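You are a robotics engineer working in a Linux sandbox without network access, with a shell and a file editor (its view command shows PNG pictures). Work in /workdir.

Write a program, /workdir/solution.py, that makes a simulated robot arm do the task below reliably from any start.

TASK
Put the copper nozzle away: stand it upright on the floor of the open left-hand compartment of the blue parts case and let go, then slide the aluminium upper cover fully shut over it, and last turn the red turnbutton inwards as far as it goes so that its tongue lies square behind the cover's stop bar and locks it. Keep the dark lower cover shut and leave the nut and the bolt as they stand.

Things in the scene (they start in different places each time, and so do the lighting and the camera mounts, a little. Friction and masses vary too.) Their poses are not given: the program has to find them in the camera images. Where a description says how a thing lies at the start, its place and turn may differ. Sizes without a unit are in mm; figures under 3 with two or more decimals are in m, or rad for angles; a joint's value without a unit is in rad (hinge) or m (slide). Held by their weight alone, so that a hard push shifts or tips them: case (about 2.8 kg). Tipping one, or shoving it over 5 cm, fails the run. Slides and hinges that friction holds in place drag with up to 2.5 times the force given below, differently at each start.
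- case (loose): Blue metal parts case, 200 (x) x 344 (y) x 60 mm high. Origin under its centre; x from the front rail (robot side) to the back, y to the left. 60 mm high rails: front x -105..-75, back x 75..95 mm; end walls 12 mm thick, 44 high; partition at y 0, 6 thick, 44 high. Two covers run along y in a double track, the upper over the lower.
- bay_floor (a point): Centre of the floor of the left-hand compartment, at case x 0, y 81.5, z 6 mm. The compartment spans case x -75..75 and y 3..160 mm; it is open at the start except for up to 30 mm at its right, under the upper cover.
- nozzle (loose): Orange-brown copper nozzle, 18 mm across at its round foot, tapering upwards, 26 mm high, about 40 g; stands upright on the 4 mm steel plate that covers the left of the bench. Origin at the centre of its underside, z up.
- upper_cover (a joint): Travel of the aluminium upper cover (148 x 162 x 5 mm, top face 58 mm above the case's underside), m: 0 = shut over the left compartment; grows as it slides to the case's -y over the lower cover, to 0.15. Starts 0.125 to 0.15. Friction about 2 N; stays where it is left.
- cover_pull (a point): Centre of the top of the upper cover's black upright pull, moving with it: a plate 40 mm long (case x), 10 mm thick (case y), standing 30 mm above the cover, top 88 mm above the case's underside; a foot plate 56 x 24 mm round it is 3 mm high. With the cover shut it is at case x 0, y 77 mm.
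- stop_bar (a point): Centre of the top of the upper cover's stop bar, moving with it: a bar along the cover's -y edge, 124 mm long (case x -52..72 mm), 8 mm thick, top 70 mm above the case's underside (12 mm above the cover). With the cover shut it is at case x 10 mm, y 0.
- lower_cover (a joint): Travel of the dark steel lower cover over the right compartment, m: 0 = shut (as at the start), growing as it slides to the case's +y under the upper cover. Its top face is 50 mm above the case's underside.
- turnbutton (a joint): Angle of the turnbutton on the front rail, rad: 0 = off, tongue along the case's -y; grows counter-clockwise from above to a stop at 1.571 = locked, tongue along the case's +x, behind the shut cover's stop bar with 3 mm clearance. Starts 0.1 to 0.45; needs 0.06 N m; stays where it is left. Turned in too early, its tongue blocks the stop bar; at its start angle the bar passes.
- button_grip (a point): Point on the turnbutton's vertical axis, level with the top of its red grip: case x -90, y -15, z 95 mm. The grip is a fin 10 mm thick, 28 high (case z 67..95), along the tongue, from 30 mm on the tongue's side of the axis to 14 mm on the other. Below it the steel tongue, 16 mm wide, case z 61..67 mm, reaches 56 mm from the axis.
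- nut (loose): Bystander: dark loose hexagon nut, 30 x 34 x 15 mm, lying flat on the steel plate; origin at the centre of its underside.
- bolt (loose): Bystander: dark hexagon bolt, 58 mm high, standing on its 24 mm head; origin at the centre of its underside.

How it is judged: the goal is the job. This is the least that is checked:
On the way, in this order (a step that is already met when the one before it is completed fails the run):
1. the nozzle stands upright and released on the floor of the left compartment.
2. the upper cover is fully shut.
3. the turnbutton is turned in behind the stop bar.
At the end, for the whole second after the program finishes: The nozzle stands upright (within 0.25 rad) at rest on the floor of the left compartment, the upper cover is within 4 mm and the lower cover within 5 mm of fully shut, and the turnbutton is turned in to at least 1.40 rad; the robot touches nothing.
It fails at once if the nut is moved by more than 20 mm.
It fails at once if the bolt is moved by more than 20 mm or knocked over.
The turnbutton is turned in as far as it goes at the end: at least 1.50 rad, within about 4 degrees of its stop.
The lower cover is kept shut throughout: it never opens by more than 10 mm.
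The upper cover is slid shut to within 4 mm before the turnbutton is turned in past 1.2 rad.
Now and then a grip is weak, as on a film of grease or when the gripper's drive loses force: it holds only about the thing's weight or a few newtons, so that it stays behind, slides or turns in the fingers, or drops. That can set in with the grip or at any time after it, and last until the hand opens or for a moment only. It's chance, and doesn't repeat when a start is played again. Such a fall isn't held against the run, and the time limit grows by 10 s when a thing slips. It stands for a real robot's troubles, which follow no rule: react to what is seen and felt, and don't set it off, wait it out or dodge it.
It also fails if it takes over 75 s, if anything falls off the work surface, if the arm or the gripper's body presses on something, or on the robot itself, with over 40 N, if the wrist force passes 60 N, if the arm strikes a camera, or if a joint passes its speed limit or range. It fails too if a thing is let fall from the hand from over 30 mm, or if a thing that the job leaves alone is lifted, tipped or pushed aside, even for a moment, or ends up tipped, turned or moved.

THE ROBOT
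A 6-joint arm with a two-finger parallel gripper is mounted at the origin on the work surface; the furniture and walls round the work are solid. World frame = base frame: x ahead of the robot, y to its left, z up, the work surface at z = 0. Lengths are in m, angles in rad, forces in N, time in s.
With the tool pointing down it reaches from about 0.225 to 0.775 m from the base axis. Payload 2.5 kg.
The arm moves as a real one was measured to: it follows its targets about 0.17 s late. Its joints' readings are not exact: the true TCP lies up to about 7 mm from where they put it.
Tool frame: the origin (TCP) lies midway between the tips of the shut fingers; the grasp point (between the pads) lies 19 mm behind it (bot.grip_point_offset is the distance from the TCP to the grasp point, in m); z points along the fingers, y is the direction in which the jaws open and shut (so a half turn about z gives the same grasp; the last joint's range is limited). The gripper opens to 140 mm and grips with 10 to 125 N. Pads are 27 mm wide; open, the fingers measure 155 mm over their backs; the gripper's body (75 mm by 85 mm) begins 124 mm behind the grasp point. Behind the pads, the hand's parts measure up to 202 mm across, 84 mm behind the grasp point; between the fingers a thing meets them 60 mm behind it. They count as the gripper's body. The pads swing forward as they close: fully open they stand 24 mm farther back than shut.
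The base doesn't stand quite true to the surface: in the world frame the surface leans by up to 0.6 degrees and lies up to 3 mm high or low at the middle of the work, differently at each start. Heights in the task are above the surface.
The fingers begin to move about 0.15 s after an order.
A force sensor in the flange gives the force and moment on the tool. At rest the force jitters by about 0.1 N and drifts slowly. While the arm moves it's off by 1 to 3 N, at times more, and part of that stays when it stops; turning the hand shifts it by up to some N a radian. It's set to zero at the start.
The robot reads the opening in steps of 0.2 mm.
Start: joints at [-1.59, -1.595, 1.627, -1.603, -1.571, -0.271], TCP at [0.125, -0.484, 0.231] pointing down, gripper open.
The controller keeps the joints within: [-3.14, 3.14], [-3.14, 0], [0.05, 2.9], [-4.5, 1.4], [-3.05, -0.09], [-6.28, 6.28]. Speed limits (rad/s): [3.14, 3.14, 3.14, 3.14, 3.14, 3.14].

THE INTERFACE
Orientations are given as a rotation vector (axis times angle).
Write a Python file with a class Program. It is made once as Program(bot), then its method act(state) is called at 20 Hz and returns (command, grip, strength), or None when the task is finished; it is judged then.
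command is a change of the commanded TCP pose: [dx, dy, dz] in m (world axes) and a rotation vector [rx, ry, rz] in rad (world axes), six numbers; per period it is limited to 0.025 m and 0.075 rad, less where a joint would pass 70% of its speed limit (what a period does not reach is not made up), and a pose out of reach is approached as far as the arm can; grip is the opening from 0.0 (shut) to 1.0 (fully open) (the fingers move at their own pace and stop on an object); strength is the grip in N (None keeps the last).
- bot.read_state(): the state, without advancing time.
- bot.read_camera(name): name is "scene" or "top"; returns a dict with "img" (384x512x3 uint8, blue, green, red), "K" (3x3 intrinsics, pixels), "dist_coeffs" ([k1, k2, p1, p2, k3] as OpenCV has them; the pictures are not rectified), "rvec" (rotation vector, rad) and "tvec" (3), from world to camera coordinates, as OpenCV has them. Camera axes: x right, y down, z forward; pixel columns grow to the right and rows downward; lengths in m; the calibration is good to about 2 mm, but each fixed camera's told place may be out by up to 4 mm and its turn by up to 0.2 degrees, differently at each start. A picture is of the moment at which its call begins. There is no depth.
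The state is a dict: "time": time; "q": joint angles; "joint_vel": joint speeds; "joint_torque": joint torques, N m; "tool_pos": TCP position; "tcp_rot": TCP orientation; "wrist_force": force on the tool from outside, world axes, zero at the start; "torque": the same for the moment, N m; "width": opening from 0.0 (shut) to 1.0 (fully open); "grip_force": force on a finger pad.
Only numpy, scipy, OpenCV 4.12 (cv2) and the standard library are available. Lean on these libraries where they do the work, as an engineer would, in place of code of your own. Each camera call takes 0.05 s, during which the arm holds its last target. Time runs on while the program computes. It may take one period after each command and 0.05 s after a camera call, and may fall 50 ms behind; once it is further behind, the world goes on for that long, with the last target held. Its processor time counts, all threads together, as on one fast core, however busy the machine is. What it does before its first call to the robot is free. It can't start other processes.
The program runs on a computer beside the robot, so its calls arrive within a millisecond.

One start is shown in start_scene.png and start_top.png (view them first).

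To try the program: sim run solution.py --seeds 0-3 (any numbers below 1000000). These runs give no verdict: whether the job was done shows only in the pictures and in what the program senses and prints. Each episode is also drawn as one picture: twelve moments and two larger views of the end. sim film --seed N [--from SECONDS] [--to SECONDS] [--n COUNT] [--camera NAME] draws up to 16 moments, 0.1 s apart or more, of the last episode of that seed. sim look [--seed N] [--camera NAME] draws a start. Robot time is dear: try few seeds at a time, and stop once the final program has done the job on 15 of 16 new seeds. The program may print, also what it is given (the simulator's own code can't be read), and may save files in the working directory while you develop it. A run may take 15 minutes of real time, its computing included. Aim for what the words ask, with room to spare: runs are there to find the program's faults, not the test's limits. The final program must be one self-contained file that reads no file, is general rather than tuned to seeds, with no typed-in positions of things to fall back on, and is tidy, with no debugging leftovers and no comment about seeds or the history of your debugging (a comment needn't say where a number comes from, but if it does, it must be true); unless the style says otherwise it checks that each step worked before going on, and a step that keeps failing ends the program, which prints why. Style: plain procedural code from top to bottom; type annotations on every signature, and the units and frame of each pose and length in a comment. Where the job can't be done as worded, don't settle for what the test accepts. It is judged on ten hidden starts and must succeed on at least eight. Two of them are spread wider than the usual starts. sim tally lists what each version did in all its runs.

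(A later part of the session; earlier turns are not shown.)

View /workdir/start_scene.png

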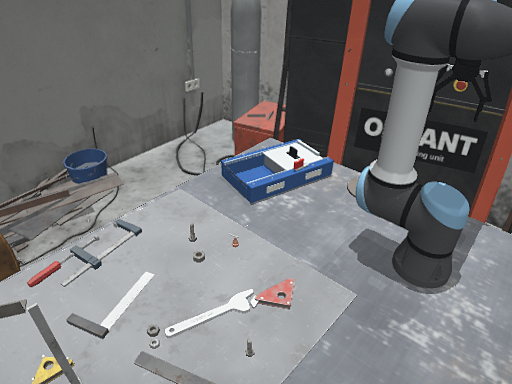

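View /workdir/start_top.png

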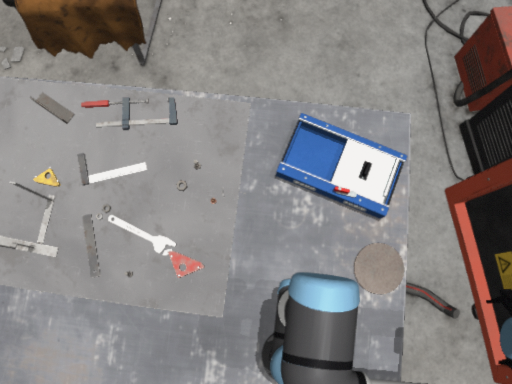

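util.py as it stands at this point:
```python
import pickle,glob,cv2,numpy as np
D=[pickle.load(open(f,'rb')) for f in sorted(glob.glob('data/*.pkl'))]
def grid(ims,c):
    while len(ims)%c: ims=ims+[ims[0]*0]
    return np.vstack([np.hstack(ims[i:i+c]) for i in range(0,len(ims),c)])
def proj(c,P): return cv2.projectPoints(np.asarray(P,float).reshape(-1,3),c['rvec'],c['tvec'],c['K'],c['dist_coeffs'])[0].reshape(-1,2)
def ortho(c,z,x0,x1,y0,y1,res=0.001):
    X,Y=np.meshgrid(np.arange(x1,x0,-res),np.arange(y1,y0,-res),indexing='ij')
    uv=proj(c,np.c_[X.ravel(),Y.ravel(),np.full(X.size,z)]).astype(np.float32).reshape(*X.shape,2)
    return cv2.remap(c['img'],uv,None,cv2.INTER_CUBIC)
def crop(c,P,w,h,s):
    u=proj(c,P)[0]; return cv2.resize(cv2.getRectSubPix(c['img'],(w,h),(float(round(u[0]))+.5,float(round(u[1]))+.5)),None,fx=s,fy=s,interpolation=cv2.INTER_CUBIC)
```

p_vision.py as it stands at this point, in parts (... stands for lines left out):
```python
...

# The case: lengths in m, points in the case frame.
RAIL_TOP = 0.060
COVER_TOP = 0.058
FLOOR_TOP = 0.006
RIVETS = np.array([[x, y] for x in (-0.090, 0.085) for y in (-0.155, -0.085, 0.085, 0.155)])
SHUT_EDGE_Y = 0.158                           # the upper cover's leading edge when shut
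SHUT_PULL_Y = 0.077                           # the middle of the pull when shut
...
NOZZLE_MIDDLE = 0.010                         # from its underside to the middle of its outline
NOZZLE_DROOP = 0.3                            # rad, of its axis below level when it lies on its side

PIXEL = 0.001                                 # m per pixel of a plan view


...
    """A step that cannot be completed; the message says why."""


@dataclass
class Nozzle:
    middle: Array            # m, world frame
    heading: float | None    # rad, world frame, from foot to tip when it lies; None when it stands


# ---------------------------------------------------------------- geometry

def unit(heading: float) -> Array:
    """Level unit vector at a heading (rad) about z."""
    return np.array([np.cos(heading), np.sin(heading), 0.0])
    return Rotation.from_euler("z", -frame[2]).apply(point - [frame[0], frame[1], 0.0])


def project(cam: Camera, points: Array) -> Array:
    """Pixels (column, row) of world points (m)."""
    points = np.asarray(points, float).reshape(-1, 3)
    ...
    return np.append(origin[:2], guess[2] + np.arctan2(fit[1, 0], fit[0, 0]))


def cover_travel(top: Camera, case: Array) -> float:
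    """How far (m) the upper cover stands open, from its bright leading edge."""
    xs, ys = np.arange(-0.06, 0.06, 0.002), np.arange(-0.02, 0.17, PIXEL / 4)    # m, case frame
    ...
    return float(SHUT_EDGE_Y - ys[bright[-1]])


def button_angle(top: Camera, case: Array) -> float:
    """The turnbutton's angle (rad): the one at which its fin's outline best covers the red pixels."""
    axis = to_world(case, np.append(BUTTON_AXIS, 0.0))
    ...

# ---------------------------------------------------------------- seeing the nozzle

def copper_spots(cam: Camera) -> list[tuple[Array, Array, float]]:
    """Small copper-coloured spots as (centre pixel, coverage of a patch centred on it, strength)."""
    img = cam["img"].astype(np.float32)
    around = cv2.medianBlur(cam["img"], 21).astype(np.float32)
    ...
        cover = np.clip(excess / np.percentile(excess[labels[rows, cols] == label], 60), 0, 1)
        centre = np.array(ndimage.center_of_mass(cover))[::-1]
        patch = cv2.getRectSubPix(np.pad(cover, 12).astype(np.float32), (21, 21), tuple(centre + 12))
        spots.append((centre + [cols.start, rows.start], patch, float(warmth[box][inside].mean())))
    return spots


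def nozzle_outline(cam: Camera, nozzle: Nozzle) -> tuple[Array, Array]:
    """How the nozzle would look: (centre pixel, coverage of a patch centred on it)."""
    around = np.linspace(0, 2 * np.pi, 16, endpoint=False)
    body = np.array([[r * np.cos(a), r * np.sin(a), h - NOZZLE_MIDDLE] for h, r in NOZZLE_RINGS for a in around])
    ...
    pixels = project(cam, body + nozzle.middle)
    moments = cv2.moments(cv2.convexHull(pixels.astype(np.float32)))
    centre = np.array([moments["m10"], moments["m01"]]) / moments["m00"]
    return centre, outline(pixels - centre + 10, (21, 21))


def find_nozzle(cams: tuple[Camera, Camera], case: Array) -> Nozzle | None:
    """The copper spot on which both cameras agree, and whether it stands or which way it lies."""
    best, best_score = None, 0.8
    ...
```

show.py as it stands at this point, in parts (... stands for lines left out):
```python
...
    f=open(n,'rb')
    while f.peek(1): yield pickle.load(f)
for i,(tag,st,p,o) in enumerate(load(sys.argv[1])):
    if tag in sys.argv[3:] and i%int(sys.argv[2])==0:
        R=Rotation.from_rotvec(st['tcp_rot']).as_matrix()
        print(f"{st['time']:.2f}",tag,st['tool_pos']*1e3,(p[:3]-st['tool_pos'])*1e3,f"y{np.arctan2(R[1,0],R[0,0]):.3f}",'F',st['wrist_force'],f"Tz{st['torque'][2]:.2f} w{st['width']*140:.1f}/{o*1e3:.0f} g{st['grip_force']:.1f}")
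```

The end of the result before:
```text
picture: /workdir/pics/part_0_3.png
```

```bash
cd /workdir; python3 - <<'E'
s=open('p_vision.py').read()
s=s[:s.index("def find_nozzle")]
s=s.replace('''PIXEL = 0.001 ''','''# The robot: lengths in m.
PERIOD = 0.05                                 # s
FULL_OPENING = 0.140
PAD_HALF_WIDTH = 0.0135
FINGER_LINK = 0.100                           # radius of the arc on which the pads swing
TRAVEL_SPEED = 0.45                           # m/s, peak
TURN_SPEED = 1.3                              # rad/s, peak
TOUCH_SPEED = 0.010                           # m/s
CARRY_HEIGHT = 0.090                          # TCP above the surface: clears the bolt and the rails
TRAVEL_HEIGHT = 0.135                         # TCP above the surface: clears the pull and the turnbutton
LOOK_POSE = np.array([0.22, -0.40, 0.17, -1.1, 0.0])    # hand pose out of both cameras' way
DOWN = np.array([0.0, 0.0, -1.0])             # world frame
ATTEMPTS = 4                                  # per step of the job

PIXEL = 0.001 ''')
s=s.replace('''

# ---------------------------------------------------------------- geometry''','''

@dataclass
class Arm:
    bot: Any
    state: dict[str, Any]
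    pose: Array                      # commanded hand pose
    opening: float = FULL_OPENING    # m, commanded
    strength: float = 25.0           # N
    rise: float = 0.0                # m, how much higher than nominal the last surface touched was
    doubt: float = 0.014             # m, how far out that may be for the next surface


# ---------------------------------------------------------------- geometry''')
s=s.replace('''def project(''','''def hand_turn(pose: Array) -> Rotation:
    """The tool's orientation in the world frame at a hand pose."""
    return Rotation.from_euler("xyz", [np.pi, pose[4], pose[3]])


def nearest(angle: float, reference: float, period: float) -> float:
    """The angle (rad) shifted by whole periods (rad) to lie nearest the reference (rad)."""
    return reference + (angle - reference + period / 2) % period - period / 2


def tip_setback(opening: float) -> float:
    """How far (m) the fingertips stand behind the TCP at an opening (m)."""
    return FINGER_LINK - np.sqrt(FINGER_LINK ** 2 - (opening / 2 - 0.005) ** 2)


def in_bay(case: Array, point: Array) -> bool:
    """Whether a world point (m) is over the left compartment."""
    x, y, _ = to_frame(case, point)
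    return bool(abs(x) < 0.075 and 0.003 < y < 0.160)


def project(''',1)
s+='''def find_nozzle(top: Camera, scene: Camera, case: Array) -> Nozzle:
    """The copper spot that looks most like the nozzle, and whether it stands or which way it lies.

    Both cameras must see it, except in the compartment, whose walls can hide it from the scene camera.
    """
    best, best_score = None, 0.85
    scene_spots = copper_spots(scene)
    for top_spot in copper_spots(top):
        rough = sight_point(top, top_spot.centre, PLATE_TOP + NOZZLE_MIDDLE)
        if rough[0] < 0.1 or not 0.22 < np.hypot(*rough[:2]) < 0.8:
            continue
        pairings = [[(top, top_spot), (scene, spot)] for spot in scene_spots
                    if np.linalg.norm(project(scene, rough) - spot.centre) < 9]       # pixels
        if in_bay(case, rough) and not (pairings and seen_over_walls(scene, case, rough)):
            pairings = [[(top, top_spot)]]
        for views in pairings:
            for heading in [None, *np.arange(0, 2 * np.pi, np.pi / 18)]:
                nozzle = Nozzle(rough, heading)
                score = np.mean([likeness(nozzle_spot(cam, nozzle).patch, spot.patch) for cam, spot in views])
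                if score > best_score:
                    best, best_score = (nozzle, views), score
    if best is None:
        raise Failed("the nozzle is not to be seen")
    nozzle, views = best
    targets = [(cam, spot.centre + project(cam, nozzle.middle)[0] - nozzle_spot(cam, nozzle).centre)
               for cam, spot in views]

    def misfit(point: Array) -> Array:
        """Pixel errors of a world point (m); a height error of 2 mm counts as one pixel."""
        errors = [project(cam, point)[0] - pixel for cam, pixel in targets]
        return np.append(errors, (point[2] - nozzle.middle[2]) / 0.002)

    return Nozzle(optimize.least_squares(misfit, nozzle.middle, x_scale=0.001).x, nozzle.heading)


def seen_over_walls(cam: Camera, case: Array, point: Array) -> bool:
    """Whether a camera sees the compartment's floor under a world point (m)."""
    pixel = project(cam, [point[0], point[1], FLOOR_TOP])
    past_rail = to_frame(case, sight_point(cam, pixel, RAIL_TOP))
    past_wall = to_frame(case, sight_point(cam, pixel, WALL_TOP))
    return bool(abs(past_rail[0]) < 0.070 and past_wall[1] < 0.155)


def clearest_yaw(top: Camera, scene: Camera, case: Array, point: Array) -> float:
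    """Hand yaw (rad) at which the open fingers keep farthest from whatever stands round a world point (m)."""
    span = np.arange(-0.09, 0.09, 0.003)                              # m, from the point, world axes
    frame = np.append(point[:2], 0.0)
    contrasts = []
    for cam in (top, scene):
        grey = plan_view(cam, frame, span, span, PLATE_TOP + 0.004).mean(axis=2)
        contrast = np.abs(grey / np.median(grey) - 1)
        contrasts.append(ndimage.maximum_filter(np.clip(contrast / 0.2 - 0.4, 0, 1), 3))
    offsets = np.stack(np.broadcast_arrays(span[:, None], span[None, :], 0.0), axis=-1).reshape(-1, 3)
    clutter = np.minimum(*contrasts).ravel() * (np.linalg.norm(offsets, axis=1) > 0.022)
    x, y, _ = to_frame(case, offsets + point).T
    clutter[(np.abs(x + 0.005) < 0.100) & (np.abs(y) < 0.172)] = 1.0
    natural = np.arctan2(point[1], point[0])
    yaws = natural + np.linspace(-np.pi / 2, np.pi / 2, 13)
    costs = [clutter @ np.exp(-(offsets @ unit(yaw) / 0.025) ** 2 - (offsets @ unit(yaw + np.pi / 2) / 0.06) ** 2)
             + 0.1 * abs(yaw - natural) for yaw in yaws]
    return float(yaws[np.argmin(costs)])
'''
s=s.replace("COVER_TOP = 0.058\n","COVER_TOP = 0.058\nWALL_TOP = 0.044\n")
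s=s.replace('''@dataclass
class Nozzle''','''@dataclass
class Spot:
    centre: Array            # pixels (column, row)
    patch: Array             # coverage, 0..1, of the 21 x 21 pixels round the centre


@dataclass
class Nozzle''')
s=s.replace('''-> list[tuple[Array, Array, float]]:
    """Small copper-coloured spots as (centre pixel, coverage of a patch centred on it, strength)."""''','''-> list[Spot]:
    """The small copper-coloured spots in a picture."""''')
s=s.replace("spots.append((centre + [cols.start, rows.start], patch, float(warmth[box][inside].mean())))","spots.append(Spot(centre + [cols.start, rows.start], patch))")
s=s.replace('''def nozzle_outline(cam: Camera, nozzle: Nozzle) -> tuple[Array, Array]:
    """How the nozzle would look: (centre pixel, coverage of a patch centred on it)."""''','''def nozzle_spot(cam: Camera, nozzle: Nozzle) -> Spot:
    """The spot that the nozzle would make in a camera's picture."""''')
s=s.replace("return centre, outline(pixels - centre + 10, (21, 21))","return Spot(centre, outline(pixels - centre + 10, (21, 21)))")
s+='''

# ---------------------------------------------------------------- moving and feeling

def width(arm: Arm) -> float:
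    """Measured opening of the jaws (m)."""
    return arm.state["width"] * FULL_OPENING


def pose_change(position: Array, turn: Rotation, goal: Array) -> Array:
    """Shift (m) and rotation vector (rad), world axes, from a TCP position and orientation to a hand pose."""
    return np.append(goal[:3] - position, (hand_turn(goal) * turn.inv()).as_rotvec())


def step(arm: Arm, pose: Array) -> Steps:
    """Command a nearby hand pose for one period."""
    change = pose_change(arm.pose[:3], hand_turn(arm.pose), pose)
    arm.pose = np.array(pose)
    yield change, arm.opening / FULL_OPENING, arm.strength


def wait(arm: Arm, seconds: float) -> Steps:
    """Hold the commanded pose."""
    for _ in range(round(seconds / PERIOD)):
        yield from step(arm, arm.pose)


def settle(arm: Arm) -> Steps:
    """Wait until the hand is at its commanded pose, making up anything that the controller cut off."""
    for count in range(1, 81):
        error = pose_change(arm.state["tool_pos"], Rotation.from_rotvec(arm.state["tcp_rot"]), arm.pose)
        if np.linalg.norm(error[:3]) < 0.0008 and np.linalg.norm(error[3:]) < 0.005:
            return
        yield error * (count % 16 == 0), arm.opening / FULL_OPENING, arm.strength
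    raise Failed("the hand cannot reach its pose")


def move(arm: Arm, goal: Array, speed: float = TRAVEL_SPEED, stop: Callable[[], bool] | None = None) -> Steps:
    """Move smoothly, on an arc about the base, to a hand pose at a peak speed (m/s), or until told to stop."""
    start, end = (np.array([np.hypot(*p[:2]), np.arctan2(p[1], p[0]), *p[2:]]) for p in (arm.pose, goal))
    radial, swing, climb, yaw, lean = end - start
    length = np.linalg.norm([radial, swing * max(start[0], end[0]), climb])
    angle = max(abs(swing), np.hypot(yaw, 1.3 * lean), 0.7 * abs(yaw - swing))
    count = int(np.ceil(max(np.pi / 2 * length / speed, np.pi / 2 * angle / TURN_SPEED, 0.2) / PERIOD))
    for share in (1 - np.cos(np.linspace(0, np.pi, count + 1)[1:])) / 2:
        if stop is not None and stop():
            return
        radius, bearing, *rest = start + (end - start) * share
        yield from step(arm, np.append(radius * unit(bearing)[:2], rest))


def move_to_height(arm: Arm, z: float, speed: float = 0.3, stop: Callable[[], bool] | None = None) -> Steps:
    """Move the TCP straight up or down to a world height (m) at a peak speed (m/s)."""
    yield from move(arm, np.array([*arm.pose[:2], z, *arm.pose[3:]]), speed, stop)


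def slide(arm: Arm, rate: Array, seconds: float, stop: Callable[[], bool]) -> Steps:
    """Change the hand pose at a steady rate (m/s, rad/s) for a time; returns whether it was stopped sooner."""
    count = max(int(np.ceil(seconds / PERIOD)), 1)
    for _ in range(count):
        yield from step(arm, arm.pose + rate * seconds / count)
        if stop():
            return True
    return False


def feel(arm: Arm, direction: Array, distance: float, speed: float, felt: Callable[[], bool]) -> Steps:
    """Creep (m, m/s) along a world direction; returns the TCP (m, world) where something was felt, or None."""
    if not (yield from slide(arm, np.append(direction * speed, [0, 0]), distance / speed, felt)):
        return None
    contact = arm.state["tool_pos"].copy()
    yield from step(arm, np.append(contact - 0.001 * direction, arm.pose[3:]))
    return contact


def touch_down(arm: Arm, distance: float) -> Steps:
    """Creep down, at most a distance (m), until the hand or its load touches; returns the TCP's world z (m)."""
    yield from settle(arm)
    free = arm.state["wrist_force"][2]
    contact = yield from feel(arm, DOWN, distance, TOUCH_SPEED, lambda: arm.state["wrist_force"][2] - free > 3.0)
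    if contact is None:
        raise Failed("no surface was felt under the hand")
    return contact[2]


def touch_surface(arm: Arm, nominal: float) -> Steps:
    """Lower the empty, upright hand onto a surface of a nominal height (m); returns its world z (m)."""
    setback = tip_setback(arm.opening)
    yield from move_to_height(arm, nominal + arm.rise + arm.doubt - setback, 0.2)
    surface = (yield from touch_down(arm, 2 * arm.doubt + 0.008)) + setback
    arm.rise, arm.doubt = surface - nominal, 0.008
    return surface


def set_jaws(arm: Arm, opening: float, speed: float = 0.08) -> Steps:
    """Bring the jaws to an opening (m) at a speed (m/s), or until they hold something."""
    start = min(arm.opening, width(arm)) if opening < width(arm) else width(arm)
    for arm.opening in np.linspace(start, opening, int(abs(opening - start) / (speed * PERIOD)) + 2)[1:]:
        yield from step(arm, arm.pose)
    yield from wait(arm, 0.3)


def hover(arm: Arm, point: Array, yaw: float, opening: float) -> Steps:
    """Travel to above a world point (m), with the hand upright at a yaw (rad) and the jaws at an opening (m)."""
    arm.opening = opening
    yield from move(arm, np.array([*point[:2], TRAVEL_HEIGHT, yaw, 0.0]))
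    yield from settle(arm)


def look(arm: Arm) -> Steps:
    """Take the hand out of the way; returns the top and the scene camera's pictures."""
    if arm.pose[1] > LOOK_POSE[1]:
        yield from move_to_height(arm, TRAVEL_HEIGHT)
        yaw = np.clip(arm.pose[3], LOOK_POSE[3] - 1.2, LOOK_POSE[3] + 1.2)
        yield from move(arm, np.array([*LOOK_POSE[:3], yaw, 0.0]))
        yield from wait(arm, 0.15)
    return arm.bot.read_camera("top"), arm.bot.read_camera("scene")


# ---------------------------------------------------------------- step 1: the nozzle

def grip_nozzle(arm: Arm) -> Steps:
    """Shut the jaws; returns whether they hold the nozzle by its wide end, and opens them again if not."""
    yield from set_jaws(arm, 0.0)
    if 0.009 < width(arm) < 0.022:
        return True
    yield from set_jaws(arm, 0.040, 0.2)
    return False


def carry(arm: Arm, goal: Array, hang: float) -> Steps:
    """Carry the nozzle over to a hand pose and lower it until it or the hand meets the compartment's floor.

    hang is how far (m) the lowest point of the hand is under the TCP there. Returns whether the nozzle arrived.
    """
    gripped = width(arm)

    def lost() -> bool:
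        return width(arm) < 0.003

    def slipped() -> bool:
        return abs(width(arm) - gripped) > 0.001

    yield from move_to_height(arm, goal[2], 0.2, lost)
    yield from move(arm, goal, 0.35, lost)
    yield from settle(arm)
    near_floor = FLOOR_TOP + arm.rise + hang + arm.doubt
    yield from move_to_height(arm, near_floor, 0.15, slipped)
    if slipped():                                                     # it may hang lower in the fingers
        yield from move_to_height(arm, min(arm.pose[2], near_floor + 0.020), 0.15, lost)
    if lost():
        return False
    floor = yield from touch_down(arm, 2 * arm.doubt + 0.030)
    yield from move_to_height(arm, floor + 0.0005)
    return not lost()


def move_standing_nozzle(arm: Arm, case: Array, nozzle: Nozzle, yaw: float) -> Steps:
    """Take the standing nozzle by its foot at a hand yaw (rad) and stand it in the compartment."""
    yield from hover(arm, nozzle.middle, yaw, 0.056)
    surface = yield from touch_surface(arm, PLATE_TOP)
    yield from move_to_height(arm, surface + 0.001)
    if not (yield from grip_nozzle(arm)):
        return
    spot = to_world(case, [0.010, 0.085, CARRY_HEIGHT + arm.rise])
    if (yield from carry(arm, np.append(spot, [nearest(case[2], yaw, np.pi), 0.0]), 0.001)):
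        yield from set_jaws(arm, 0.046)


def right_fallen_nozzle(arm: Arm, case: Array, nozzle: Nozzle) -> Steps:
    """Lay the fallen nozzle along the compartment, take it again aslant, and swing it upright."""
    lean = 0.82                                                       # rad, to either side
    corner_drop = PAD_HALF_WIDTH * np.sin(lean)                       # m, of the pads' low corner under the TCP
    corner_reach = PAD_HALF_WIDTH * np.cos(lean)                      # m, of that corner beside the TCP
    tipward = case[2] + np.pi / 2                                     # rad, world: where the tip is to point
    heading = nearest(nozzle.heading, tipward, 2 * np.pi)
    flip = nearest(0.5 * (heading + tipward), 0.0, np.pi) - 0.5 * (heading + tipward)
    side = np.cos(flip)                                               # -1 if the tool's x axis points footwards
    yaw = tipward + flip

    yield from hover(arm, nozzle.middle - 0.004 * unit(heading), heading + flip, 0.046)
    surface = yield from touch_surface(arm, PLATE_TOP)
    yield from move_to_height(arm, surface + 0.001)
    if not (yield from grip_nozzle(arm)):
        return
    spot = to_world(case, [0.0, 0.080, CARRY_HEIGHT + arm.rise])
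    if not (yield from carry(arm, np.append(spot, [yaw, 0.0]), 0.001)):
        return
    yield from set_jaws(arm, 0.036)

    floor = arm.pose[2]
    aslant = np.append(spot[:2] - corner_reach * unit(tipward)[:2], [floor + corner_drop + 0.005, yaw, side * lean])
    yield from move_to_height(arm, floor + 0.008)
    yield from move(arm, aslant)
    floor = yield from touch_down(arm, 0.015)
    yield from move_to_height(arm, floor + 0.0015)
    if (yield from grip_nozzle(arm)):
        spot = to_world(case, [0.0, 0.128, 0.045 + arm.rise])
        yield from carry(arm, np.append(spot, [yaw, -side * lean]), corner_drop)
        yield from set_jaws(arm, 0.046)
    yield from move_to_height(arm, TRAVEL_HEIGHT)


def stow_nozzle(arm: Arm) -> Steps:
    """Get the nozzle standing in the compartment; returns the top camera's picture that shows it there."""
    for attempt in range(ATTEMPTS + 1):
        top, scene = yield from look(arm)
        case = find_case(top)
        nozzle = find_nozzle(top, scene, case)
        if nozzle.heading is None and in_bay(case, nozzle.middle):
            return top
        if attempt == ATTEMPTS:
            raise Failed("the nozzle would not stand in the compartment")
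        if nozzle.heading is None:
            yield from move_standing_nozzle(arm, case, nozzle, clearest_yaw(top, scene, case, nozzle.middle))
        else:
            yield from right_fallen_nozzle(arm, case, nozzle)


# ---------------------------------------------------------------- step 2: the cover

def pad_pressed(arm: Arm, force: float) -> Callable[[], bool]:
    """A test of whether the pads feel more than a force (N)."""
    return lambda: arm.state["grip_force"] > force


def push_cover(arm: Arm, case: Array, travel: float) -> Steps:
    """Push the cover, open by travel (m), to its stop with the edge of the shut fingers behind its pull.

    Returns how much farther along the case's y (m) the arm found the pull than the camera put it.
    """
    along = unit(case[2] + np.pi / 2)
    behind = SHUT_PULL_Y - travel - PULL_THICKNESS / 2 - PAD_HALF_WIDTH    # m, case y of the TCP at contact
    yield from hover(arm, to_world(case, [0.0, behind - 0.020, 0.0]), case[2] - np.pi / 2, 0.0)
    surface = yield from touch_surface(arm, COVER_TOP)
    yield from move_to_height(arm, surface + 0.010)
    yield from wait(arm, 0.15)
    contact = yield from feel(arm, along, 0.040, 0.020, pad_pressed(arm, 0.3))
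    if contact is None:
        raise Failed("the cover's pull was not felt")

    rate = np.append(along * 0.06, [0, 0])                            # m/s
    yield from slide(arm, rate, max(travel - 0.006, 0.0) / 0.06, pad_pressed(arm, 8.0))
    yield from wait(arm, 0.3)
    yield from slide(arm, rate / 6, 0.3, pad_pressed(arm, 8.0))
    left = travel + 0.004 - (arm.pose[:3] - contact) @ along
    yield from feel(arm, along, left, TOUCH_SPEED, pad_pressed(arm, arm.state["grip_force"] + 0.5))
    yield from move(arm, arm.pose - np.append(0.008 * along, [0, 0]))
    return to_frame(case, contact)[1] - behind


def shut_cover(arm: Arm, top: Camera) -> Steps:
    """Get the cover shut; returns the picture that shows it so and the camera's error along the case's y (m)."""
    offset = 0.0
    for attempt in range(ATTEMPTS + 1):
        case = find_case(top)
        travel = cover_travel(top, case)
        if travel < 0.002:
            return top, offset
        if attempt == ATTEMPTS:
            raise Failed(f"the cover stays {travel * 1000:.0f} mm open")
        offset = yield from push_cover(arm, case, travel)
        top, _ = yield from look(arm)


# ---------------------------------------------------------------- step 3: the turnbutton

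def turn_button(arm: Arm, case: Array, angle: float, offset: float) -> Steps:
    """Grip the fin at its axis and turn it in from an angle (rad); returns whether the stop was felt.

    offset is the camera's error along the case's y (m).
    """
    opening = 0.036                                                   # m
    axis = to_world(case, [BUTTON_AXIS[0], BUTTON_AXIS[1] + offset, 0.0])
    yaw = case[2] - np.pi / 2 + angle
    across = unit(yaw + np.pi / 2)
    yield from hover(arm, axis, yaw, opening)
    yield from move_to_height(arm, FIN[:, 2].min() + 0.007 + arm.rise, 0.1)
    yield from settle(arm)
    contact = yield from feel(arm, across, 0.030, 0.015, pad_pressed(arm, 0.3))
    if contact is None:
        return False
    gap = opening / 2 - FIN[:, 1].max()
    yield from move(arm, np.append(contact - gap * across, [yaw, 0.0]))
    yield from set_jaws(arm, 0.0, 0.05)

    free = arm.state["torque"][2]
    gripped = width(arm)

    def resisted() -> bool:
        return free - arm.state["torque"][2] > 0.35

    stopped = False
    if 0.005 < gripped < 0.014:
        rate = np.array([0.0, 0.0, 0.0, 1.0, 0.0])                    # rad/s
        stopped = yield from slide(arm, 0.7 * rate, max(LOCKED - 0.12 - angle, 0.0) / 0.7, resisted)
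        if not stopped:
            stopped = yield from slide(arm, 0.2 * rate, 1.6, resisted)
        yield from step(arm, arm.pose - 0.03 * rate)
    yield from set_jaws(arm, opening)
    return stopped


def lock_cover(arm: Arm, top: Camera, offset: float) -> Steps:
    """Get the turnbutton to its stop, both felt and seen; offset is the camera's error along the case's y (m)."""
    stopped = False
    for attempt in range(ATTEMPTS + 1):
        case = find_case(top)
        angle = button_angle(top, case)
        if cover_travel(top, case) > 0.0035:
            raise Failed("the cover has come open again")
        if stopped and angle > LOCKED - 0.1:
            return
        if attempt == ATTEMPTS:
            raise Failed(f"the turnbutton stays at {angle:.2f} rad")
        stopped = yield from turn_button(arm, case, angle, offset)
        top, _ = yield from look(arm)


# ---------------------------------------------------------------- the job

def job(arm: Arm) -> Steps:
    """The three steps in order; one that keeps failing ends the program."""
    try:
        top = yield from stow_nozzle(arm)
        top, offset = yield from shut_cover(arm, top)
        yield from lock_cover(arm, top, offset)
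        print("Done: nozzle stowed, cover shut, turnbutton locked.")
    except Failed as reason:
        print(f"Stopped: {reason}.")


class Program:
    def __init__(self, bot: Any) -> None:
        state = bot.read_state()
        tool_x = Rotation.from_rotvec(state["tcp_rot"]).apply([1.0, 0.0, 0.0])
        self.arm = Arm(bot, state, np.append(state["tool_pos"], [np.arctan2(tool_x[1], tool_x[0]), 0.0]))
        self.steps = job(self.arm)

    def act(self, state: dict[str, Any]) -> Command | None:
        self.arm.state = state
        return next(self.steps, None)
'''
open('solution.py','w').write(s)
E
cat > devtail.py <<'E'

# ---- development logging
import pickle as _p, os as _os, time as _t, inspect as _i
_os.makedirs('logs',exist_ok=True)
_G={}
def _wrap(n,fmt):
    f=globals()[n]
    def g(*a):
        r=f(*a);print(f"{_G['arm'].state['time']:.1f}",n,fmt(r,a));return r
    globals()[n]=g
_wrap('find_case',lambda r,a:np.round(r,4));_wrap('cover_travel',lambda r,a:round(r,4));_wrap('button_angle',lambda r,a:round(r,2))
_wrap('find_nozzle',lambda r,a:(np.round(r.middle,4),r.heading,np.round(to_frame(a[2],r.middle),3)))
_look=look
def look(arm):
    r=yield from _look(arm);_p.dump(r,_G['pics']);_G['pics'].flush();return r
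_P=Program
class Program(_P):
    def __init__(s,bot):
        _P.__init__(s,bot);_G['arm']=s.arm;n=f'logs/{_t.time():.2f}';print(n);s.f=open(n+'.log','wb');_G['pics']=open(n+'.pics','wb')
    def act(s,st):
        c=_P.act(s,st);g=s.steps;names=[]
        while g is not None and hasattr(g,'gi_code'): names.append(g.gi_code.co_name);g=g.gi_yieldfrom
        _p.dump(('/'.join(n for n in names[2:] if n!='step'),st,s.arm.pose.copy(),s.arm.opening),s.f);s.f.flush()
        return c
E
sed -i 's/if tag in sys.argv\[3:\]/if any(a in tag for a in sys.argv[3:])/' show.py
cat solution.py devtail.py > dev.py; sim run dev.py --seeds 3
```

```text
seed 3: ran (43.57 s, 0.42 s of it while the program computed)
  peaks (forces smoothed over 0.04 s; joint_speed as a share of its limit): {'wrist_N': 13.96, 'joint_speed': 0.59}
  printed:
    logs/1799215777.50
    0.0 find_case [ 0.5481 -0.0287  0.0199]
    0.0 find_nozzle (array([0.438 , 0.4809, 0.0137]), None, array([-0.1  ,  0.512,  0.014]))
    18.4 find_case [ 0.5481 -0.0287  0.02  ]
    18.4 find_nozzle (array([0.5572, 0.0536, 0.0142]), None, array([0.011, 0.082, 0.014]))
    18.4 find_case [ 0.5481 -0.0287  0.02  ]
    18.4 cover_travel 0.1405
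    31.1 find_case [ 0.548  -0.0285  0.0198]
    31.1 cover_travel -0.0003
    31.1 find_case [ 0.548  -0.0285  0.0198]
    31.1 button_angle 0.4
    31.1 cover_travel -0.0003
    42.2 find_case [ 0.5485 -0.0282  0.0212]
    42.2 button_angle 1.5
    42.2 cover_travel -0.0
    Done: nozzle stowed, cover shut, turnbutton locked.
seed 3 drawn, picture: /workdir/pics/film_18_3.png
1 run
```

View /workdir/pics/film_18_3.png

```bash
cd /workdir; L=$(ls logs/*.log|tail -1); python3 show.py $L 1 "" | awk '{if($2!=p)print $1,$2; p=$2}' | tr '\n' ';'; echo; python3 show.py $L 2 turn_button/feel turn_button/set turn_button/slide push_cover/feel | cut -c1-150
cat > looks.py <<'E'
import sys,pickle
from util import *
from solution import find_case,to_world
ims=[]
for n in sys.argv[1:]:
    f=open(n,'rb')
    while f.peek(1):
        t,s=pickle.load(f);c=to_world(find_case(t),[0,0,.04]);ims+=[np.vstack([crop(t,c,160,110,3),crop(s,c,160,110,3)])]
cv2.imwrite('a.png',grid(ims,4))
E
python3 looks.py ${L%.log}.pics
```

View /workdir/a.png

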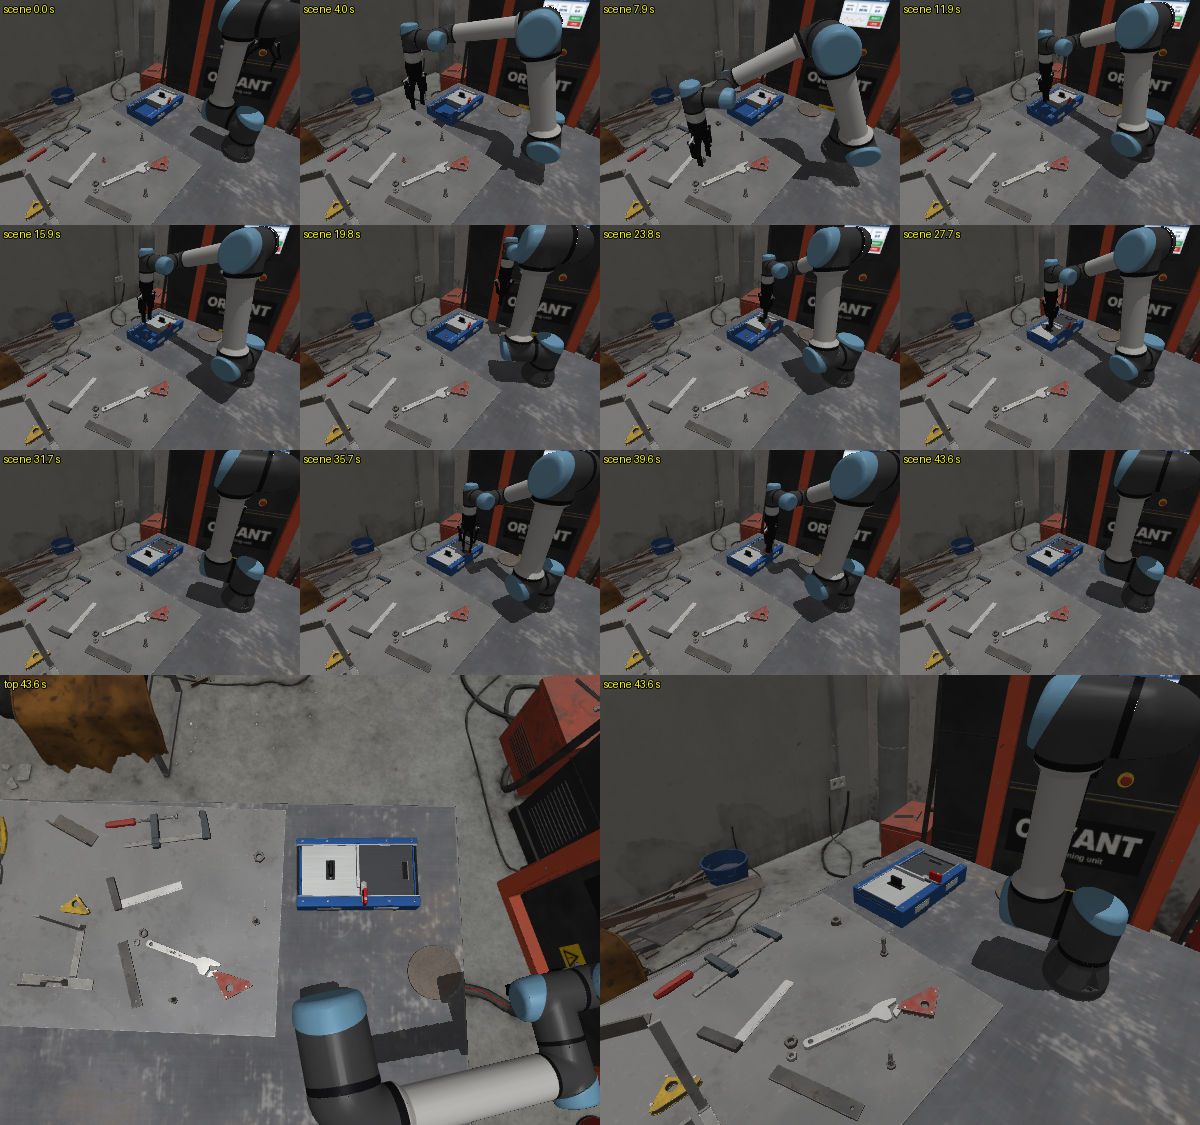

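```text
0.00 move_standing_nozzle/hover/move;5.21 move_standing_nozzle/hover/settle;5.41 move_standing_nozzle/touch_surface/move_to_height/move;6.36 move_standing_nozzle/touch_surface/touch_down/settle;6.61 move_standing_nozzle/touch_surface/touch_down/feel/slide;7.76 move_standing_nozzle/touch_surface/touch_down/feel;7.81 move_standing_nozzle/move_to_height/move;8.01 move_standing_nozzle/grip_nozzle/set_jaws;8.71 move_standing_nozzle/grip_nozzle/set_jaws/wait;9.01 move_standing_nozzle/carry/move_to_height/move;9.71 move_standing_nozzle/carry/move;11.91 move_standing_nozzle/carry/settle;12.11 move_standing_nozzle/carry/move_to_height/move;12.91 move_standing_nozzle/carry/touch_down/settle;13.16 move_standing_nozzle/carry/touch_down/feel/slide;14.21 move_standing_nozzle/carry/touch_down/feel;14.26 move_standing_nozzle/carry/move_to_height/move;14.46 move_standing_nozzle/set_jaws;14.86 move_standing_nozzle/set_jaws/wait;15.16 look/look/move_to_height/move;15.86 look/look/move;18.21 look/look/wait;18.36 push_cover/hover/move;20.68 push_cover/hover/settle;20.93 push_cover/touch_surface/move_to_height/move;21.48 push_cover/touch_surface/touch_down/settle;21.73 push_cover/touch_surface/touch_down/feel/slide;22.88 push_cover/touch_surface/touch_down/feel;22.93 push_cover/move_to_height/move;23.13 push_cover/wait;23.28 push_cover/feel/slide;24.53 push_cover/feel;24.58 push_cover/slide;26.83 push_cover/wait;27.13 push_cover/slide;27.43 push_cover/feel/slide;28.18 push_cover/feel;28.23 push_cover/move;28.43 look/look/move_to_height/move;28.78 look/look/move;30.98 look/look/wait;31.13 turn_button/hover/move;32.92 turn_button/hover/settle;33.22 turn_button/move_to_height/move;34.17 turn_button/settle;34.37 turn_button/feel/slide;35.57 turn_button/feel;35.62 turn_button/move;35.82 turn_button/set_jaws;36.57 turn_button/set_jaws/wait;36.87 turn_button/slide;39.37 turn_button;39.42 turn_button/set_jaws;39.77 turn_button/set_jaws/wait;40.07 look/look/move_to_height/move;40.42 look/look/move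;42.02 look/look/wait;42.17 [;
23.33 push_cover/feel/slide [ 550.3 -130.8   69.6] [-0.1  2.0  0.8] y-1.551 F [ 0.6 -0.7 -0.3] Tz0.00 w-0.0/0 g0.0
23.43 push_cover/feel/slide [ 550.2 -130.1   70.1] [-0.1  3.4  0.2] y-1.551 F [ 0.6 -0.7 -0.9] Tz0.01 w-0.0/0 g0.0
23.53 push_cover/feel/slide [ 550.2 -128.6   70.3] [-0.1  3.9  0.1] y-1.551 F [ 0.1 -0.5 -0.6] Tz-0.01 w-0.0/0 g0.0
23.63 push_cover/feel/slide [ 550.1 -126.8   70.3] [-0.1  4.1  0.0] y-1.551 F [ 0.4 -0.6 -0.2] Tz0.00 w-0.0/0 g0.0
23.73 push_cover/feel/slide [ 550.1 -124.8   70.3] [-0.1  4.1  0.0] y-1.551 F [ 0.3 -0.2  0.1] Tz0.01 w-0.0/0 g0.0
23.83 push_cover/feel/slide [ 550.1 -122.9   70.3] [-0.1  4.1  0.0] y-1.551 F [ 0.3 -0.1 -0.1] Tz-0.01 w-0.0/0 g0.0
23.93 push_cover/feel/slide [ 550.0 -120.8   70.3] [-0.1  4.1  0.0] y-1.551 F [ 0.5 -0.6  0.0] Tz-0.00 w-0.0/0 g0.0
24.03 push_cover/feel/slide [ 550.0 -118.9   70.3] [-0.1  4.1  0.0] y-1.551 F [ 0.4 -0.4 -0.4] Tz0.01 w-0.0/0 g0.0
24.13 push_cover/feel/slide [ 549.9 -116.8   70.3] [-0.1  4.1  0.0] y-1.551 F [ 0.0 -0.3 -0.5] Tz0.00 w-0.0/0 g0.0
24.23 push_cover/feel/slide [ 549.9 -114.9   70.3] [-0.1  4.1  0.0] y-1.551 F [ 0.0 -0.3 -0.3] Tz0.00 w-0.0/0 g0.0
24.33 push_cover/feel/slide [ 549.9 -112.8   70.3] [-0.1  4.1  0.0] y-1.551 F [ 0.0 -0.1 -0.4] Tz0.01 w-0.0/0 g0.0
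24.43 push_cover/feel/slide [ 549.8 -110.8   70.3] [-0.1  4.1  0.0] y-1.551 F [-0.2 -0.7 -0.1] Tz0.01 w-0.0/0 g0.0
24.53 push_cover/feel [ 549.8 -108.9   70.3] [ 0.0 -1.0  0.0] y-1.551 F [ 0.5 -3.9 -0.5] Tz0.01 w-0.0/0 g1.4
27.43 push_cover/feel/slide [547.1  25.7  70.5] [-0.1  2.4 -0.2] y-1.551 F [-0.8 -3.0  1.4] Tz0.04 w0.0/0 g1.2
27.53 push_cover/feel/slide [547.1  26.7  70.5] [-0.1  2.4 -0.2] y-1.551 F [-0.8 -3.1  1.6] Tz0.03 w0.0/0 g1.2
27.63 push_cover/feel/slide [547.1  27.7  70.5] [-0.1  2.4 -0.2] y-1.551 F [-0.4 -3.2  1.5] Tz0.04 w0.0/0 g1.2
27.73 push_cover/feel/slide [547.1  28.7  70.5] [-0.1  2.4 -0.2] y-1.551 F [-0.4 -3.4  1.8] Tz0.03 w0.0/0 g1.2
27.83 push_cover/feel/slide [547.1  29.7  70.5] [-0.1  2.4 -0.2] y-1.551 F [-0.4 -3.3  1.5] Tz0.03 w0.0/0 g1.2
27.93 push_cover/feel/slide [547.1  30.7  70.5] [-0.1  2.4 -0.2] y-1.551 F [-0.2 -3.3  1.9] Tz0.03 w0.0/0 g1.2
28.03 push_cover/feel/slide [547.0  31.7  70.5] [-0.1  2.4 -0.2] y-1.551 F [-0.9 -2.7  1.6] Tz0.03 w0.0/0 g1.2
28.13 push_cover/feel/slide [547.0  32.7  70.5] [-0.1  2.4 -0.2] y-1.551 F [-0.6 -2.9  1.6] Tz0.04 w0.0/0 g1.2
34.22 turn_button/settle [458.2 -43.5  79.3] [ 0.0  0.0 -3.0] y-1.151 F [ 0.1  0.0 -0.4] Tz-0.00 w36.1/36 g0.0
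34.32 turn_button/settle [458.2 -43.5  77.3] [ 0.1 -0.0 -0.9] y-1.151 F [ 0.2  0.2 -0.4] Tz0.01 w36.1/36 g0.0
34.42 turn_button/feel/slide [458.2 -43.5  76.6] [ 1.4  0.6 -0.3] y-1.151 F [ 0.1  0.5 -0.4] Tz0.00 w36.1/36 g0.0
34.52 turn_button/feel/slide [458.7 -43.3  76.4] [ 2.3  1.0 -0.1] y-1.151 F [-0.2  0.2 -0.1] Tz0.00 w36.1/36 g0.0
34.62 turn_button/feel/slide [459.7 -42.8  76.4] [ 2.7  1.2 -0.0] y-1.151 F [ 0.1  0.1 -0.6] Tz-0.01 w36.1/36 g0.0
34.72 turn_button/feel/slide [461.0 -42.3  76.3] [ 2.8  1.3 -0.0] y-1.151 F [-0.1 -0.0 -0.3] Tz0.00 w36.1/36 g0.0
34.82 turn_button/feel/slide [462.3 -41.7  76.3] [ 2.8  1.3 -0.0] y-1.151 F [-0.1  0.0 -0.2] Tz-0.00 w36.1/36 g0.0
34.92 turn_button/feel/slide [463.6 -41.1  76.3] [ 2.8  1.3 -0.0] y-1.151 F [ 0.0 -0.2 -0.0] Tz-0.00 w36.1/36 g0.0
35.02 turn_button/feel/slide [465.0 -40.5  76.3] [2.8 1.3 0.0] y-1.151 F [-0.5 -0.1 -0.3] Tz-0.00 w36.1/36 g0.0
35.12 turn_button/feel/slide [466.4 -39.9  76.3] [2.8 1.3 0.0] y-1.151 F [-0.2 -0.3 -0.2] Tz-0.01 w36.1/36 g0.0
35.22 turn_button/feel/slide [467.8 -39.3  76.3] [2.8 1.3 0.0] y-1.151 F [-0.2 -0.0 -0.3] Tz-0.01 w36.1/36 g0.0
35.32 turn_button/feel/slide [469.1 -38.6  76.3] [2.8 1.3 0.0] y-1.151 F [-0.5 -0.1 -0.2] Tz-0.01 w36.1/36 g0.0
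35.42 turn_button/feel/slide [470.5 -38.0  76.3] [2.8 1.3 0.0] y-1.151 F [-0.8 -0.2 -0.1] Tz0.00 w36.1/36 g0.0
35.52 turn_button/feel/slide [471.9 -37.4  76.3] [2.8 1.3 0.0] y-1.151 F [-0.7  0.2 -0.2] Tz0.00 w36.1/36 g0.0
35.82 turn_button/set_jaws [468.3 -39.0  76.3] [-7.9 -3.5  0.0] y-1.151 F [ 0.3  0.3 -0.1] Tz-0.00 w36.1/34 g0.0
35.92 turn_button/set_jaws [463.6 -41.1  76.3] [-3.1 -1.4  0.0] y-1.151 F [-0.5  0.3 -0.2] Tz0.00 w36.1/29 g0.0
36.02 turn_button/set_jaws [461.5 -42.1  76.3] [-1.0 -0.4 -0.1] y-1.151 F [-0.3  0.1 -0.3] Tz0.01 w33.7/24 g0.0
36.12 turn_button/set_jaws [460.8 -42.4  76.3] [-0.3 -0.1 -0.0] y-1.151 F [-0.2  0.4 -0.4] Tz0.00 w28.9/19 g0.0
36.22 turn_button/set_jaws [460.5 -42.5  76.3] [-0.1 -0.0 -0.0] y-1.151 F [-0.2  0.2 -0.6] Tz-0.01 w24.1/14 g0.0
36.32 turn_button/set_jaws [460.5 -42.5  76.3] [-0.0 -0.0 -0.0] y-1.151 F [-0.0  0.1 -0.5] Tz-0.00 w19.3/10 g0.0
36.42 turn_button/set_jaws [460.5 -42.5  76.3] [-0.0 -0.0  0.0] y-1.151 F [-0.1  0.3 -0.4] Tz-0.00 w14.5/5 g0.0
36.52 turn_button/set_jaws [460.8 -42.4  76.4] [-0.3 -0.1 -0.1] y-1.151 F [ 1.7  1.6 -0.9] Tz-0.14 w9.9/0 g8.8
36.62 turn_button/set_jaws/wait [460.7 -42.4  76.4] [-0.3 -0.2 -0.1] y-1.151 F [ 1.2  1.4 -0.0] Tz-0.13 w8.7/0 g24.8
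36.72 turn_button/set_jaws/wait [460.7 -42.4  76.4] [-0.3 -0.2 -0.1] y-1.151 F [1.8 1.5 0.1] Tz-0.13 w8.7/0 g24.8
36.82 turn_button/set_jaws/wait [460.7 -42.4  76.4] [-0.3 -0.2 -0.1] y-1.151 F [1.9 1.5 0.3] Tz-0.12 w8.7/0 g24.8
36.92 turn_button/slide [460.7 -42.4  76.4] [-0.3 -0.2 -0.1] y-1.151 F [ 1.5  1.6 -0.0] Tz-0.13 w8.7/0 g24.8
37.02 turn_button/slide [460.7 -42.4  76.4] [-0.3 -0.2 -0.1] y-1.129 F [1.8 1.6 0.4] Tz-0.14 w8.7/0 g24.8
37.12 turn_button/slide [460.7 -42.4  76.4] [-0.3 -0.1 -0.1] y-1.079 F [2.0 1.3 0.1] Tz-0.13 w8.7/0 g24.8
37.22 turn_button/slide [460.7 -42.4  76.4] [-0.2 -0.1 -0.1] y-1.017 F [1.0 1.3 0.8] Tz-0.13 w8.7/0 g24.8
37.32 turn_button/slide [460.7 -42.5  76.4] [-0.2 -0.1 -0.1] y-0.951 F [1.2 1.7 1.4] Tz-0.14 w8.7/0 g24.8
37.42 turn_button/slide [460.6 -42.5  76.4] [-0.2 -0.0 -0.1] y-0.884 F [0.4 1.0 1.3] Tz-0.14 w8.7/0 g24.7
37.52 turn_button/slide [460.6 -42.5  76.4] [-0.1 -0.0 -0.1] y-0.816 F [0.6 0.6 1.4] Tz-0.13 w8.7/0 g24.7
37.62 turn_button/slide [460.6 -42.6  76.4] [-0.1  0.0 -0.1] y-0.749 F [-0.1  0.1  0.8] Tz-0.13 w8.7/0 g24.7
37.72 turn_button/slide [460.6 -42.6  76.4] [-0.1  0.1 -0.1] y-0.681 F [-0.6 -0.3  1.4] Tz-0.14 w8.7/0 g24.7
37.82 turn_button/slide [460.6 -42.7  76.4] [-0.1  0.1 -0.1] y-0.613 F [-0.6 -0.0  1.2] Tz-0.14 w8.7/0 g24.7
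37.92 turn_button/slide [460.6 -42.7  76.4] [-0.1  0.2 -0.1] y-0.545 F [-0.5 -0.2  0.6] Tz-0.14 w8.7/0 g24.6
38.02 turn_button/slide [460.5 -42.7  76.4] [-0.1  0.2 -0.1] y-0.477 F [-1.0 -0.5  0.5] Tz-0.14 w8.7/0 g24.6
38.12 turn_button/slide [460.5 -42.7  76.4] [-0.1  0.2 -0.1] y-0.410 F [-1.2 -0.5 -0.4] Tz-0.13 w8.7/0 g24.5
38.22 turn_button/slide [460.5 -42.8  76.4] [-0.1  0.2 -0.1] y-0.342 F [-1.0 -1.4  0.4] Tz-0.14 w8.7/0 g24.5
38.32 turn_button/slide [460.5 -42.8  76.4] [-0.1  0.3 -0.1] y-0.274 F [-1.5 -1.2  0.3] Tz-0.14 w8.7/0 g24.5
38.42 turn_button/slide [460.5 -42.9  76.4] [-0.1  0.3 -0.1] y-0.206 F [-1.3 -1.2 -0.1] Tz-0.14 w8.7/0 g24.5
38.52 turn_button/slide [460.6 -42.9  76.4] [-0.1  0.3 -0.1] y-0.143 F [-1.4 -1.7  1.1] Tz-0.12 w8.7/0 g24.5
38.62 turn_button/slide [460.6 -42.9  76.4] [-0.1  0.4 -0.1] y-0.102 F [-1.2 -2.3  0.6] Tz-0.11 w8.7/0 g24.5
38.72 turn_button/slide [460.6 -42.9  76.4] [-0.1  0.4 -0.1] y-0.075 F [-1.4 -1.8  0.2] Tz-0.13 w8.7/0 g24.5
38.82 turn_button/slide [460.6 -42.9  76.4] [-0.1  0.4 -0.1] y-0.053 F [-1.6 -1.9  0.1] Tz-0.13 w8.7/0 g24.5
38.92 turn_button/slide [460.6 -42.9  76.4] [-0.1  0.4 -0.1] y-0.032 F [-2.0 -2.3 -0.3] Tz-0.12 w8.7/0 g24.5
39.02 turn_button/slide [460.6 -43.0  76.4] [-0.1  0.4 -0.1] y-0.012 F [-1.2 -2.3  0.1] Tz-0.12 w8.7/0 g24.5
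39.12 turn_button/slide [460.6 -43.0  76.4] [-0.1  0.4 -0.1] y0.008 F [-1.3 -2.2  0.2] Tz-0.13 w8.7/0 g24.5
39.22 turn_button/slide [460.6 -43.0  76.4] [-0.1  0.4 -0.1] y0.028 F [-0.9 -2.5 -0.3] Tz-0.12 w8.7/0 g24.5
39.32 turn_button/slide [460.6 -43.0  76.4] [-0.1  0.4 -0.1] y0.048 F [-1.3 -2.3  0.1] Tz-0.40 w8.7/0 g26.2
39.42 turn_button/set_jaws [460.6 -43.0  76.5] [-0.1  0.4 -0.2] y0.067 F [-2.0 -2.0  0.7] Tz-0.62 w8.7/13 g30.1
39.52 turn_button/set_jaws [460.6 -43.0  76.5] [-0.1  0.4 -0.2] y0.067 F [-1.8 -2.1  0.5] Tz-0.61 w8.7/20 g29.9
39.62 turn_button/set_jaws [460.5 -42.7  76.3] [-0.0  0.1 -0.0] y0.063 F [-1.5  0.3  0.1] Tz-0.00 w12.5/28 g0.0
39.72 turn_button/set_jaws [460.5 -42.6  76.3] [ 0.0  0.0 -0.0] y0.061 F [-1.5 -0.2 -0.1] Tz0.00 w20.2/36 g0.0
39.82 turn_button/set_jaws/wait [460.4 -42.5  76.3] [0.0 0.0 0.0] y0.060 F [-1.5  0.3  0.3] Tz-0.01 w28.0/36 g0.0
39.92 turn_button/set_jaws/wait [460.4 -42.5  76.3] [0.0 0.0 0.0] y0.060 F [-1.3 -0.0  0.2] Tz-0.00 w35.9/36 g0.0
40.02 turn_button/set_jaws/wait [460.4 -42.5  76.3] [0.0 0.0 0.0] y0.060 F [-1.6 -0.3  0.2] Tz-0.00 w36.1/36 g0.0
```

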